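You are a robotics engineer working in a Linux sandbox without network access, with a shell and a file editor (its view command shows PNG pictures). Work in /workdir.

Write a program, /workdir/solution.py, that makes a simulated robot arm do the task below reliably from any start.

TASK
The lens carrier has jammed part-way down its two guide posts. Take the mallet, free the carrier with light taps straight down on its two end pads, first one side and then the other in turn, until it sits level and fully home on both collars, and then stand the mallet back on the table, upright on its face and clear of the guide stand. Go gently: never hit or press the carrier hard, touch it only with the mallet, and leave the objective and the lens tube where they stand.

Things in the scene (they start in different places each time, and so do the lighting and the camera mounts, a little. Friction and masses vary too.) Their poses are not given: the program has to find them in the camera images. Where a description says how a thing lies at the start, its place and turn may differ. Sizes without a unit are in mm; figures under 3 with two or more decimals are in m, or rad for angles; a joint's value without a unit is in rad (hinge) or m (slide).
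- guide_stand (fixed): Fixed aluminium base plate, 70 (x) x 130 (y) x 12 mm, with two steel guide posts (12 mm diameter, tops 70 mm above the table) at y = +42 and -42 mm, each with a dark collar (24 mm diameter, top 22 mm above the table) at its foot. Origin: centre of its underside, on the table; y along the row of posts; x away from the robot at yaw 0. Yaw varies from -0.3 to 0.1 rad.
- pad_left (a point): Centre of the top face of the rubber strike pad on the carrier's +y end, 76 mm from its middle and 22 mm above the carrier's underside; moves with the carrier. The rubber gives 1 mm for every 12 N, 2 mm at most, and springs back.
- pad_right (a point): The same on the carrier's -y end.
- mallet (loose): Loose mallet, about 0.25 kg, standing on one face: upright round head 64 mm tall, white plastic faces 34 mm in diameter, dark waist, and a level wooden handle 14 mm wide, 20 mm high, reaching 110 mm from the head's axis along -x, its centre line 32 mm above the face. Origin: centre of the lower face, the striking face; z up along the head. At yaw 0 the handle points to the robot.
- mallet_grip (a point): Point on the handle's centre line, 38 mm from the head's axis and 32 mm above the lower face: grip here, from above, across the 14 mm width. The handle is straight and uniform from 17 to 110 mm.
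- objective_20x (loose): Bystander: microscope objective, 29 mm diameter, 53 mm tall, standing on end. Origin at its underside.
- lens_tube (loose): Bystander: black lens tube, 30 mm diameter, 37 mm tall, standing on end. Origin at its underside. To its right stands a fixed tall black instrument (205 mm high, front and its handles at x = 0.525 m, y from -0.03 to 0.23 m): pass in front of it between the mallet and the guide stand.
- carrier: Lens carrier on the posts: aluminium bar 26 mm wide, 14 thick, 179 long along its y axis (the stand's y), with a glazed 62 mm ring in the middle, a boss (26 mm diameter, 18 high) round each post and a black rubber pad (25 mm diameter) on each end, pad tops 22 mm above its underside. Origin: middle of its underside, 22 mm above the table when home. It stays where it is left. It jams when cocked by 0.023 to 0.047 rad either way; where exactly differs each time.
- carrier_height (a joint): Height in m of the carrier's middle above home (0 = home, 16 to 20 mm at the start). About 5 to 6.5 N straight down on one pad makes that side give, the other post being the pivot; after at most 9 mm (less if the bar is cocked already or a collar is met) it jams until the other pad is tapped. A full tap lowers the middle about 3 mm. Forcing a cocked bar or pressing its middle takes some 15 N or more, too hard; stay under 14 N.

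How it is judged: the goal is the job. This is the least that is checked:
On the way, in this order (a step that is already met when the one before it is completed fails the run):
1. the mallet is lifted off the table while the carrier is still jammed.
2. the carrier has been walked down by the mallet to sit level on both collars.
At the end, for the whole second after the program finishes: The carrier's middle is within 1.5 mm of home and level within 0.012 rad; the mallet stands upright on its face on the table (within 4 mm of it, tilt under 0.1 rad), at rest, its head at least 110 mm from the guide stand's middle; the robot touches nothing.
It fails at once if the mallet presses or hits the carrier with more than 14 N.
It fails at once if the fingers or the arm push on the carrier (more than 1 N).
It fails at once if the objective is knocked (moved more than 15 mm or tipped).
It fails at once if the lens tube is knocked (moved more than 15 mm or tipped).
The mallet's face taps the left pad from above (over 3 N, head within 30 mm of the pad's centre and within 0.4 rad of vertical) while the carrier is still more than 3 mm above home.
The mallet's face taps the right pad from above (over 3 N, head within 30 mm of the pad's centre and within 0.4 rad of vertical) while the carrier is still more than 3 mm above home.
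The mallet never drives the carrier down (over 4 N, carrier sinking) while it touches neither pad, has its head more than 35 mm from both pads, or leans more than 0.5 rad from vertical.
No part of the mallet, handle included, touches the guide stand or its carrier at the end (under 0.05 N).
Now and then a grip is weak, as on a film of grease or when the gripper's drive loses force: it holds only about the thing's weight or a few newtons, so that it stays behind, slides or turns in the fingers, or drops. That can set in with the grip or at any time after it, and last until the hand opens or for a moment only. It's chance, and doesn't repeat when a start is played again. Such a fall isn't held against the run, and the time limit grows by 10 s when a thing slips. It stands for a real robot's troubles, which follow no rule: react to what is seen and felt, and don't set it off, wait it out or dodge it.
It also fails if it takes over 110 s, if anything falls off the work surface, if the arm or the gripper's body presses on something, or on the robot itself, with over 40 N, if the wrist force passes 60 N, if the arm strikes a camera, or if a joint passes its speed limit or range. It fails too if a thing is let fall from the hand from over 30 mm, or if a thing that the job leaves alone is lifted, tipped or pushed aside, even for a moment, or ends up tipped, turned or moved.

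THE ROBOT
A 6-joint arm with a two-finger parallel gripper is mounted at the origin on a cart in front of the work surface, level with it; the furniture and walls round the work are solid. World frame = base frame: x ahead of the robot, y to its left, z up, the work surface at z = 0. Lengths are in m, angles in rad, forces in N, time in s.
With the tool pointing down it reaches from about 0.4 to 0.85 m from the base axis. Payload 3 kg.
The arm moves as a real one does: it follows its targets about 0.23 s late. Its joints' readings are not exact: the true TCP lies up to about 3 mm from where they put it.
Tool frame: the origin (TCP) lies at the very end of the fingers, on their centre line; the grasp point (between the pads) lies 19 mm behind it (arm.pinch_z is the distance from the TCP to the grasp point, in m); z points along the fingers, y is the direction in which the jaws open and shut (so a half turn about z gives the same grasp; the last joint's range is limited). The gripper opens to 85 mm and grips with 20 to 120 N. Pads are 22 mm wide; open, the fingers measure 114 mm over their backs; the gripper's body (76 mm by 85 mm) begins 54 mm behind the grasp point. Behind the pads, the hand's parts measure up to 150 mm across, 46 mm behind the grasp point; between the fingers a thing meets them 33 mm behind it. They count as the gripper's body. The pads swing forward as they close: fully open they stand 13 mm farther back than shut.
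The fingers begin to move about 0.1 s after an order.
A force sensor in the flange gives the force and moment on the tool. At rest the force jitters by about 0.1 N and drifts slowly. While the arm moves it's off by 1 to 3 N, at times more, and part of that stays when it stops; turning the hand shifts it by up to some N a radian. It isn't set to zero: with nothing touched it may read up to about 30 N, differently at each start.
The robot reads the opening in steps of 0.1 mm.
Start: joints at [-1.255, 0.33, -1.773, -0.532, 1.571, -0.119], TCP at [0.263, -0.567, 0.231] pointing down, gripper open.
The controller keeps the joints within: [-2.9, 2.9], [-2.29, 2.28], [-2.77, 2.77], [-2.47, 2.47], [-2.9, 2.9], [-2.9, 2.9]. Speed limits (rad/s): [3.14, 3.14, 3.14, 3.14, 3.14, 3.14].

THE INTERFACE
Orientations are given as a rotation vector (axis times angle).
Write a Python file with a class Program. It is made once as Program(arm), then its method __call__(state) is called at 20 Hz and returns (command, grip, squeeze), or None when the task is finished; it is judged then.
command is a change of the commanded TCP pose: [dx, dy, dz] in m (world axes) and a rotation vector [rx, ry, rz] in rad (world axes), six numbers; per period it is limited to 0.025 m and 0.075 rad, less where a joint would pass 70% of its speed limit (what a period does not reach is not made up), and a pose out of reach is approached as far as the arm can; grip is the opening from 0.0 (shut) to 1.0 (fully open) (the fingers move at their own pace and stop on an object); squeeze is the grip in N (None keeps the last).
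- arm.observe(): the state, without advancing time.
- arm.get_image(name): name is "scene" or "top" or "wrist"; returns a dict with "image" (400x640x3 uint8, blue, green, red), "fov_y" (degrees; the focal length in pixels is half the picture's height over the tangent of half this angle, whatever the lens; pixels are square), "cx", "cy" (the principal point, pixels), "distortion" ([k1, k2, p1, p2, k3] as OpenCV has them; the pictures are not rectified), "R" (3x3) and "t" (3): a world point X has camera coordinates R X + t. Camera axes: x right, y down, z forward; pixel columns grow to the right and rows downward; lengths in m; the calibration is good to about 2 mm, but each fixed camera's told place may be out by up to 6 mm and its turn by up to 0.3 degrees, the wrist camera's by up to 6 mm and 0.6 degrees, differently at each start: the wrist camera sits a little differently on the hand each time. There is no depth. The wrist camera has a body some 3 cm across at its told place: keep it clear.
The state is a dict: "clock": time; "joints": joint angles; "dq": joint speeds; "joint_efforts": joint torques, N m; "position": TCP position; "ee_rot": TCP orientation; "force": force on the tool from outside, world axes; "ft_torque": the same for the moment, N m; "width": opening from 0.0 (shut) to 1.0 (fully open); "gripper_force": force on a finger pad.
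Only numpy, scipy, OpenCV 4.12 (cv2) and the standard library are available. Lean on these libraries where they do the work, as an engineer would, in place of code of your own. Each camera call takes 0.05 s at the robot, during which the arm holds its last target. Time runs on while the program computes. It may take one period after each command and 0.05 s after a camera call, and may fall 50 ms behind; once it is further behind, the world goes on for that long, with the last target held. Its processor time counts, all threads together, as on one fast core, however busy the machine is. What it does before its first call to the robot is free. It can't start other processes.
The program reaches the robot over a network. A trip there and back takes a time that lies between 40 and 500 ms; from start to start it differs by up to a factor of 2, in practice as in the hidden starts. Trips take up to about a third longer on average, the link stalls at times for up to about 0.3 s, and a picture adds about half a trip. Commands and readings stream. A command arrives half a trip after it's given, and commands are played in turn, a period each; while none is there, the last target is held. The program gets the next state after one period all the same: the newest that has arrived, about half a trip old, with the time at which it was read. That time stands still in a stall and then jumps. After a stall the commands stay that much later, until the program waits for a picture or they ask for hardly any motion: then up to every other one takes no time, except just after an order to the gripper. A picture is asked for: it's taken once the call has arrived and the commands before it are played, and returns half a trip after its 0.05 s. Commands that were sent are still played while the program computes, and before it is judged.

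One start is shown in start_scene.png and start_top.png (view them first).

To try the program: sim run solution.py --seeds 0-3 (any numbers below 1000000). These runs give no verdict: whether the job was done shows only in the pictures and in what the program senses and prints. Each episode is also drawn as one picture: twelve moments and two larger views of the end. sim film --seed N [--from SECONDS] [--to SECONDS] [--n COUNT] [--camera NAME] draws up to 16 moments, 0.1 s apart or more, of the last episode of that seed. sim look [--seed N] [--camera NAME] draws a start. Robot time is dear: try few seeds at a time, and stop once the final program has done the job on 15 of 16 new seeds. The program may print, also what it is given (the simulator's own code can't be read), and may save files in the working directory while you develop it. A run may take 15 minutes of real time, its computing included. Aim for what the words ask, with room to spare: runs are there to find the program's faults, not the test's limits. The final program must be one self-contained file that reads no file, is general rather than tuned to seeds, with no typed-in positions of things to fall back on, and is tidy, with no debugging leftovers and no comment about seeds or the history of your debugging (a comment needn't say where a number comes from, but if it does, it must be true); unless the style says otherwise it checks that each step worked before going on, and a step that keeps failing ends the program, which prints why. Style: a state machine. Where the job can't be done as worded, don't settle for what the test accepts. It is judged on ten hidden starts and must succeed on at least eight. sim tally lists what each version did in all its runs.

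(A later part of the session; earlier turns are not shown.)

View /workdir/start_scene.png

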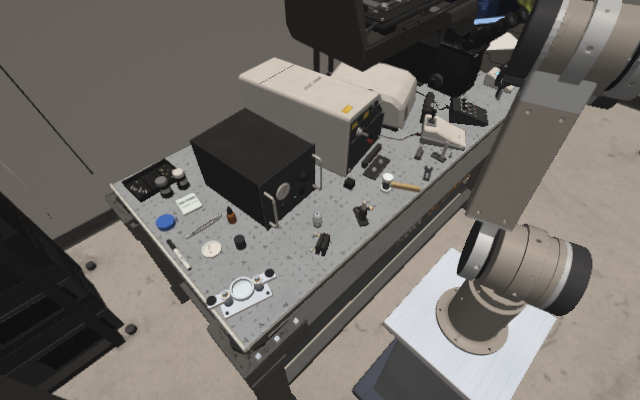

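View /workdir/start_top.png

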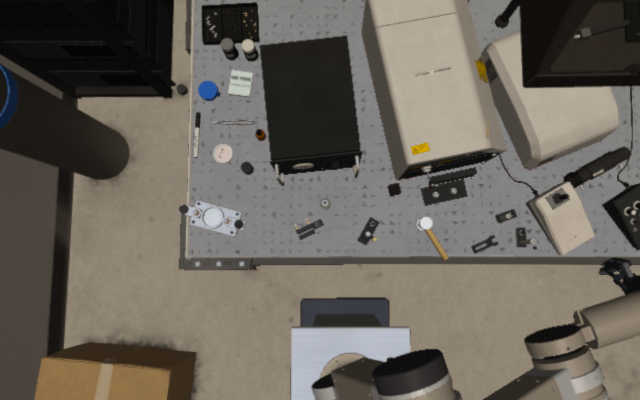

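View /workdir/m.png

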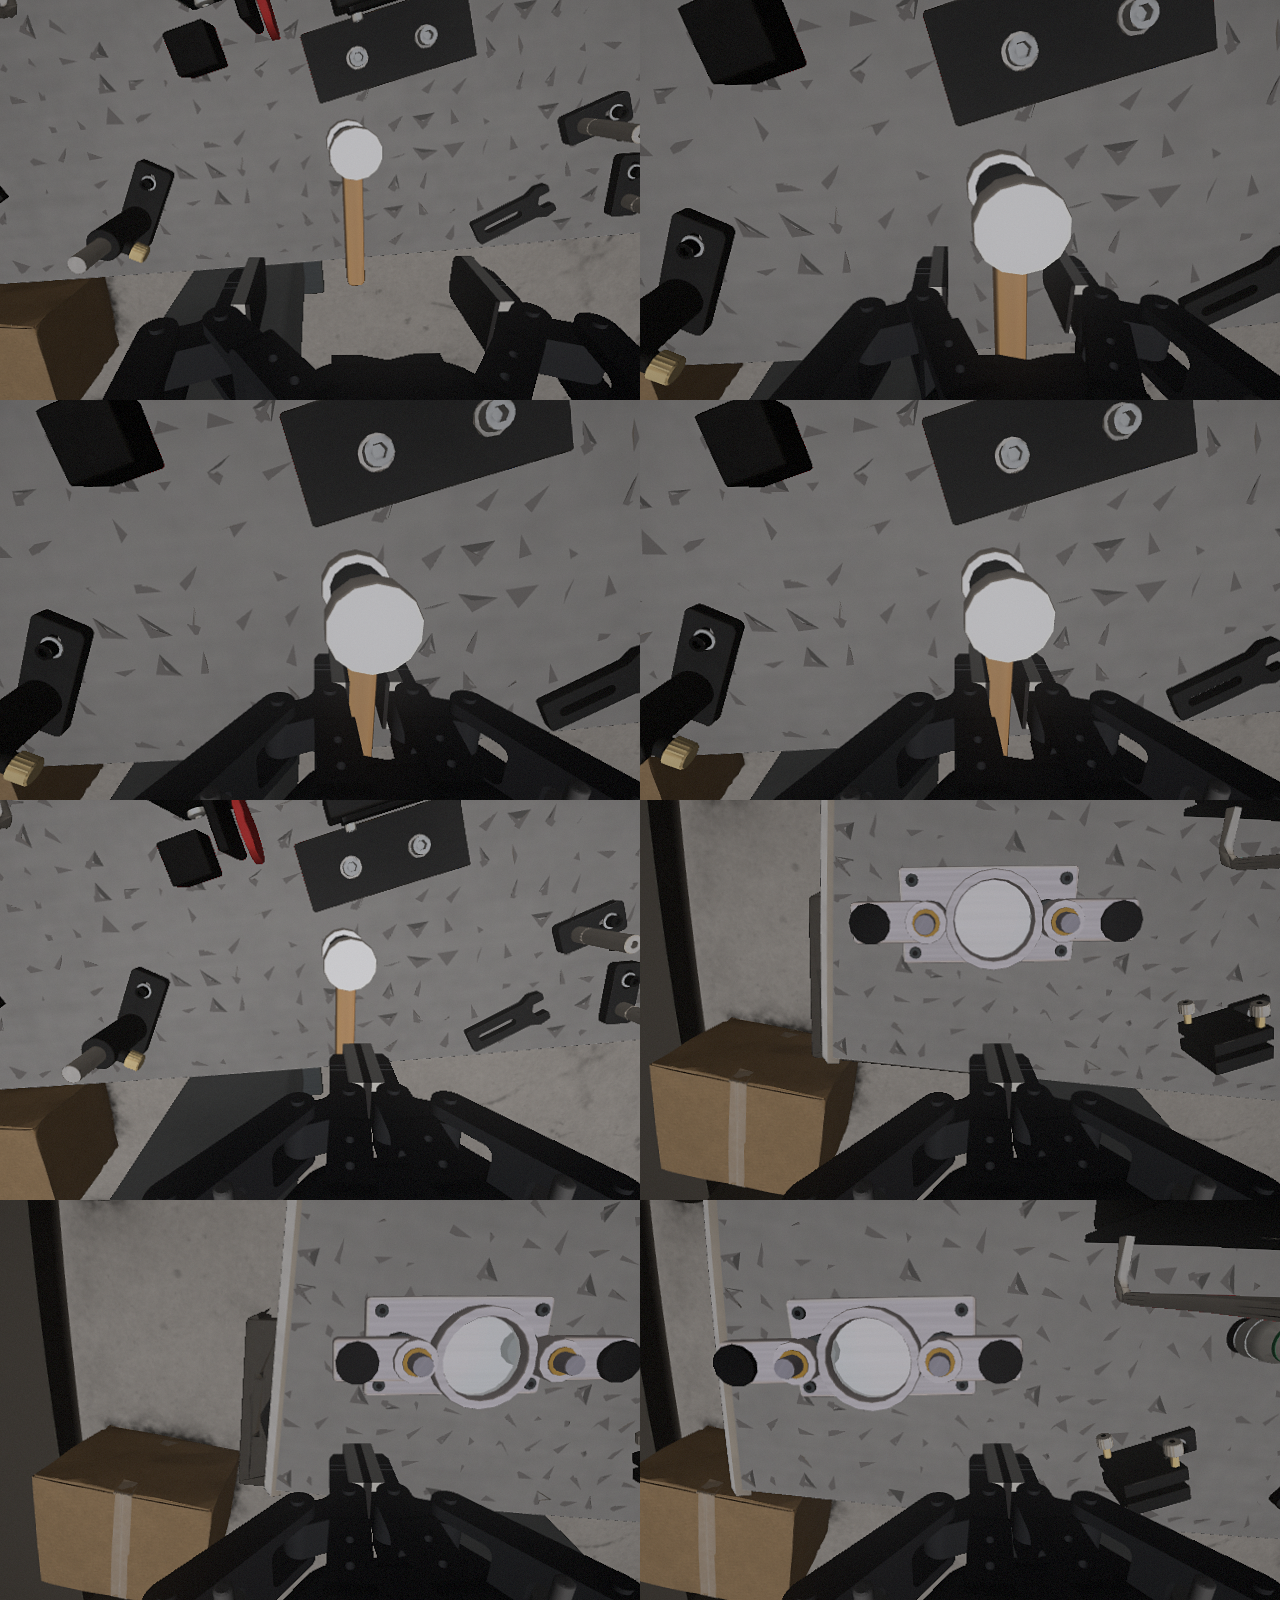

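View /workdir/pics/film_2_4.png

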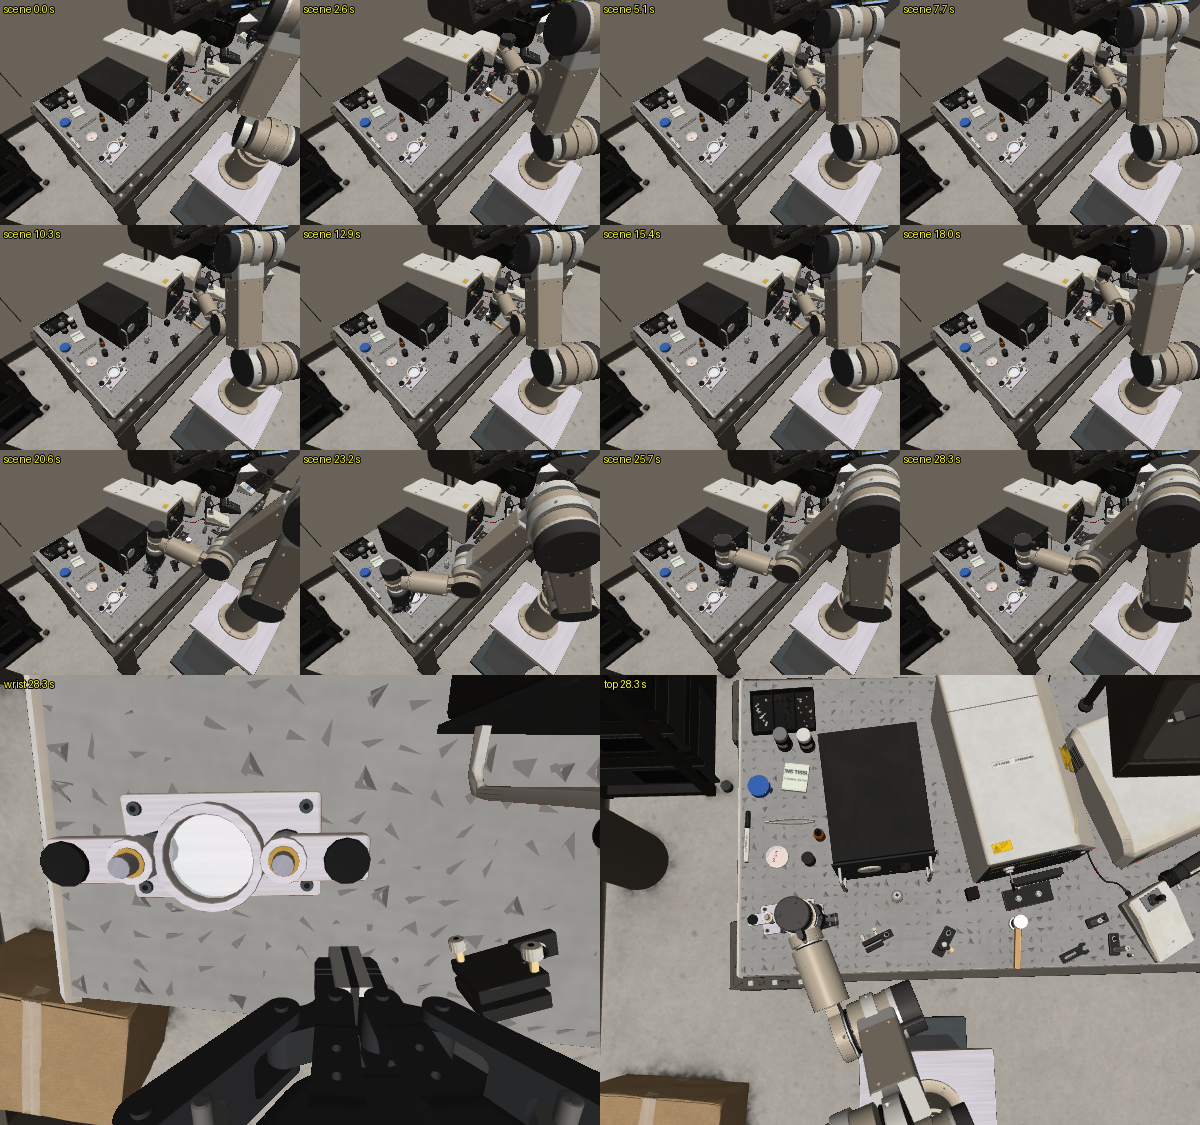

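```bash
cd /workdir; cat >> u.py <<'E'
def plot(t,rows,name='m.png',W=1600,H=230,marks=None):
    out=[]; t=np.asarray(t); X=((t-t[0])/(t[-1]-t[0])*(W-70)+60).astype(int)
    cols=[(200,0,0),(0,140,0),(0,0,220),(0,160,200),(160,0,160)]
    for title,ys in rows:
        im=np.full((H,W,3),255,np.uint8); ys=np.asarray(ys,float).reshape(len(t),-1)
        lo,hi=np.nanmin(ys),np.nanmax(ys)+1e-9
        stp=10**np.floor(np.log10((hi-lo)/4)); stp*= 1 if (hi-lo)/stp<11 else 2 if (hi-lo)/stp<21 else 5
        Y=lambda v:(H-15-(v-lo)/(hi-lo)*(H-30)).astype(int)
        for v in np.arange(np.ceil(lo/stp)*stp,hi,stp):
            y=int(Y(np.array(v)));cv2.line(im,(60,y),(W,y),(220,)*3);cv2.putText(im,'%.4g'%round(v,6),(2,y+4),0,.4,(0,0,0))
        for s in np.arange(np.ceil(t[0]),t[-1],1 if t[-1]-t[0]<45 else 2):
            x=int((s-t[0])/(t[-1]-t[0])*(W-70)+60);cv2.line(im,(x,0),(x,H),(230,)*3);cv2.putText(im,'%d'%s,(x,H-2),0,.35,(0,0,0))
        for k in range(ys.shape[1]): cv2.polylines(im,[np.c_[X,Y(ys[:,k])].astype(np.int32)],False,cols[k%5],1,cv2.LINE_AA)
        cv2.putText(im,title,(70,14),0,.5,(0,0,0)); out.append(im)
    cv2.imwrite(name,np.vstack(out))
E
cat > vis1.py <<'E'
def edge_points(view, img, pts, normals, reach, least):
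    """Pixels of the steepest fall of img along each normal, and which of them are clear edges."""
    s = np.linspace(-reach, reach, 41)
    prof = view.sample(img, pts[:, None] + s[None, :, None] * normals[:, None])
    fall = -cv2.Sobel(cv2.GaussianBlur(prof,(7,1),0), -1, 1, 0, ksize=1)
    k = fall[:, 2:-2].argmax(1) + 2
    i = np.arange(len(k))
    a, b, c = fall[i, k - 1], fall[i, k], fall[i, k + 1]
    sub = np.clip(0.5 * (a - c) / np.minimum(a - 2 * b + c, -1e-6), -1, 1)
    step = prof[i,np.maximum(k-4,0)]-prof[i,np.minimum(k+4,40)]
    return view.project(pts + (s[k] + sub * (s[1] - s[0]))[:, None] * normals), step > least

def fit_outline(view, img, model, x0, reaches, least):
    x = np.array(x0, float)
    for reach in reaches:
        pts, normals = model(x)
        seen, ok = edge_points(view, img, pts, normals, reach, least)
        n2 = view.project(pts + 1e-4 * normals) - view.project(pts)
        n2 /= np.linalg.norm(n2, axis=1, keepdims=True)
        miss = lambda p: ((view.project(model(p)[0]) - seen) * n2).sum(1)
        x = least_squares(lambda p: miss(p)[ok], x, loss="cauchy", f_scale=0.7, x_scale=1e-3, max_nfev=8).x
    return x, np.mean(ok & (np.abs(miss(x)) < 1.5)), seen[ok]

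ANG=np.linspace(0,2*np.pi,56,endpoint=False)
RING=np.stack([np.cos(ANG),np.sin(ANG),0*ANG],-1)
def fit_head(view, guess):
    return fit_outline(view, view.grey, lambda p:(p+0.0165*RING,RING), guess, (0.005,0.003,0.002), 8)
def fit_pads(view, L,R):
    eye=-view.R.T@view.t
    d=L-R
    drop=[(RING@(eye-p)>0)[:,None]*np.array([0,0,-0.008]) for p in (L,R)]
    def model(p):
        side=0.076*heading(p[3]*10)[1]
        return np.vstack([p[:3]+side+0.0123*RING+drop[0],p[:3]-side+0.0123*RING+drop[1]]),np.vstack([RING,RING])
    return fit_outline(view,-view.grey,model,np.r_[(L+R)/2,np.arctan2(-d[0],d[1])/10],(0.005,0.003,0.002),8)
E
cat vis0.py vis1.py > vv.py; python3 -c "
from vv import *
import pickle,time
np.set_printoptions(precision=4,suppress=True)
log,shots=pickle.load(open('d/p1_1.pkl','rb'))
W=[s for s in shots if s[0]=='wrist']
out=[]
for k in (1,2,3,4,5):
  v=View(W[k][2]);t=time.time();x,q,e=fit_head(v,[.448,-.226,.064]);print(x,q,time.time()-t)
for k in (6,7,8):
  v=View(W[k][2]);t=time.time();b=find_stand(v)[0];x,q,e=fit_pads(v,b[1],b[2]);print(b,x,q,time.time()-t)
  im=cv2.resize(W[k][2]['image'],None,fx=3,fy=3,interpolation=cv2.INTER_CUBIC)
  for p in e: cv2.circle(im,tuple((p*3+1).astype(int)),1,(0,0,255))
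  out.append(im[250:650,150:])
cv2.imwrite('m.png',np.vstack(out))
"
```

View /workdir/m.png

```text
[ 0.4451 -0.2268  0.0554] 1.0 0.03292059898376465
[ 0.4456 -0.2274  0.0559] 1.0 0.00965261459350586
[ 0.4459 -0.226   0.056 ] 1.0 0.010423898696899414
[ 0.4453 -0.226   0.0558] 1.0 0.008702278137207031
[ 0.4446 -0.2277  0.0556] 1.0 0.009461641311645508
(np.float32(1.2613242), array([0.47 , 0.394, 0.062]), array([0.49 , 0.248, 0.062])) [0.4793 0.3196 0.0579 0.0129] 0.6071428571428571 0.03827404975891113
(np.float32(1.317063), array([0.336, 0.188, 0.062]), array([0.44 , 0.078, 0.062])) [0.3921 0.1354 0.0703 0.0747] 0.17857142857142858 0.03460574150085449
(np.float32(1.2634602), array([0.472, 0.39 , 0.062]), array([0.49 , 0.246, 0.062])) [0.4782 0.3204 0.0545 0.0131] 0.7053571428571429 0.03380751609802246
```

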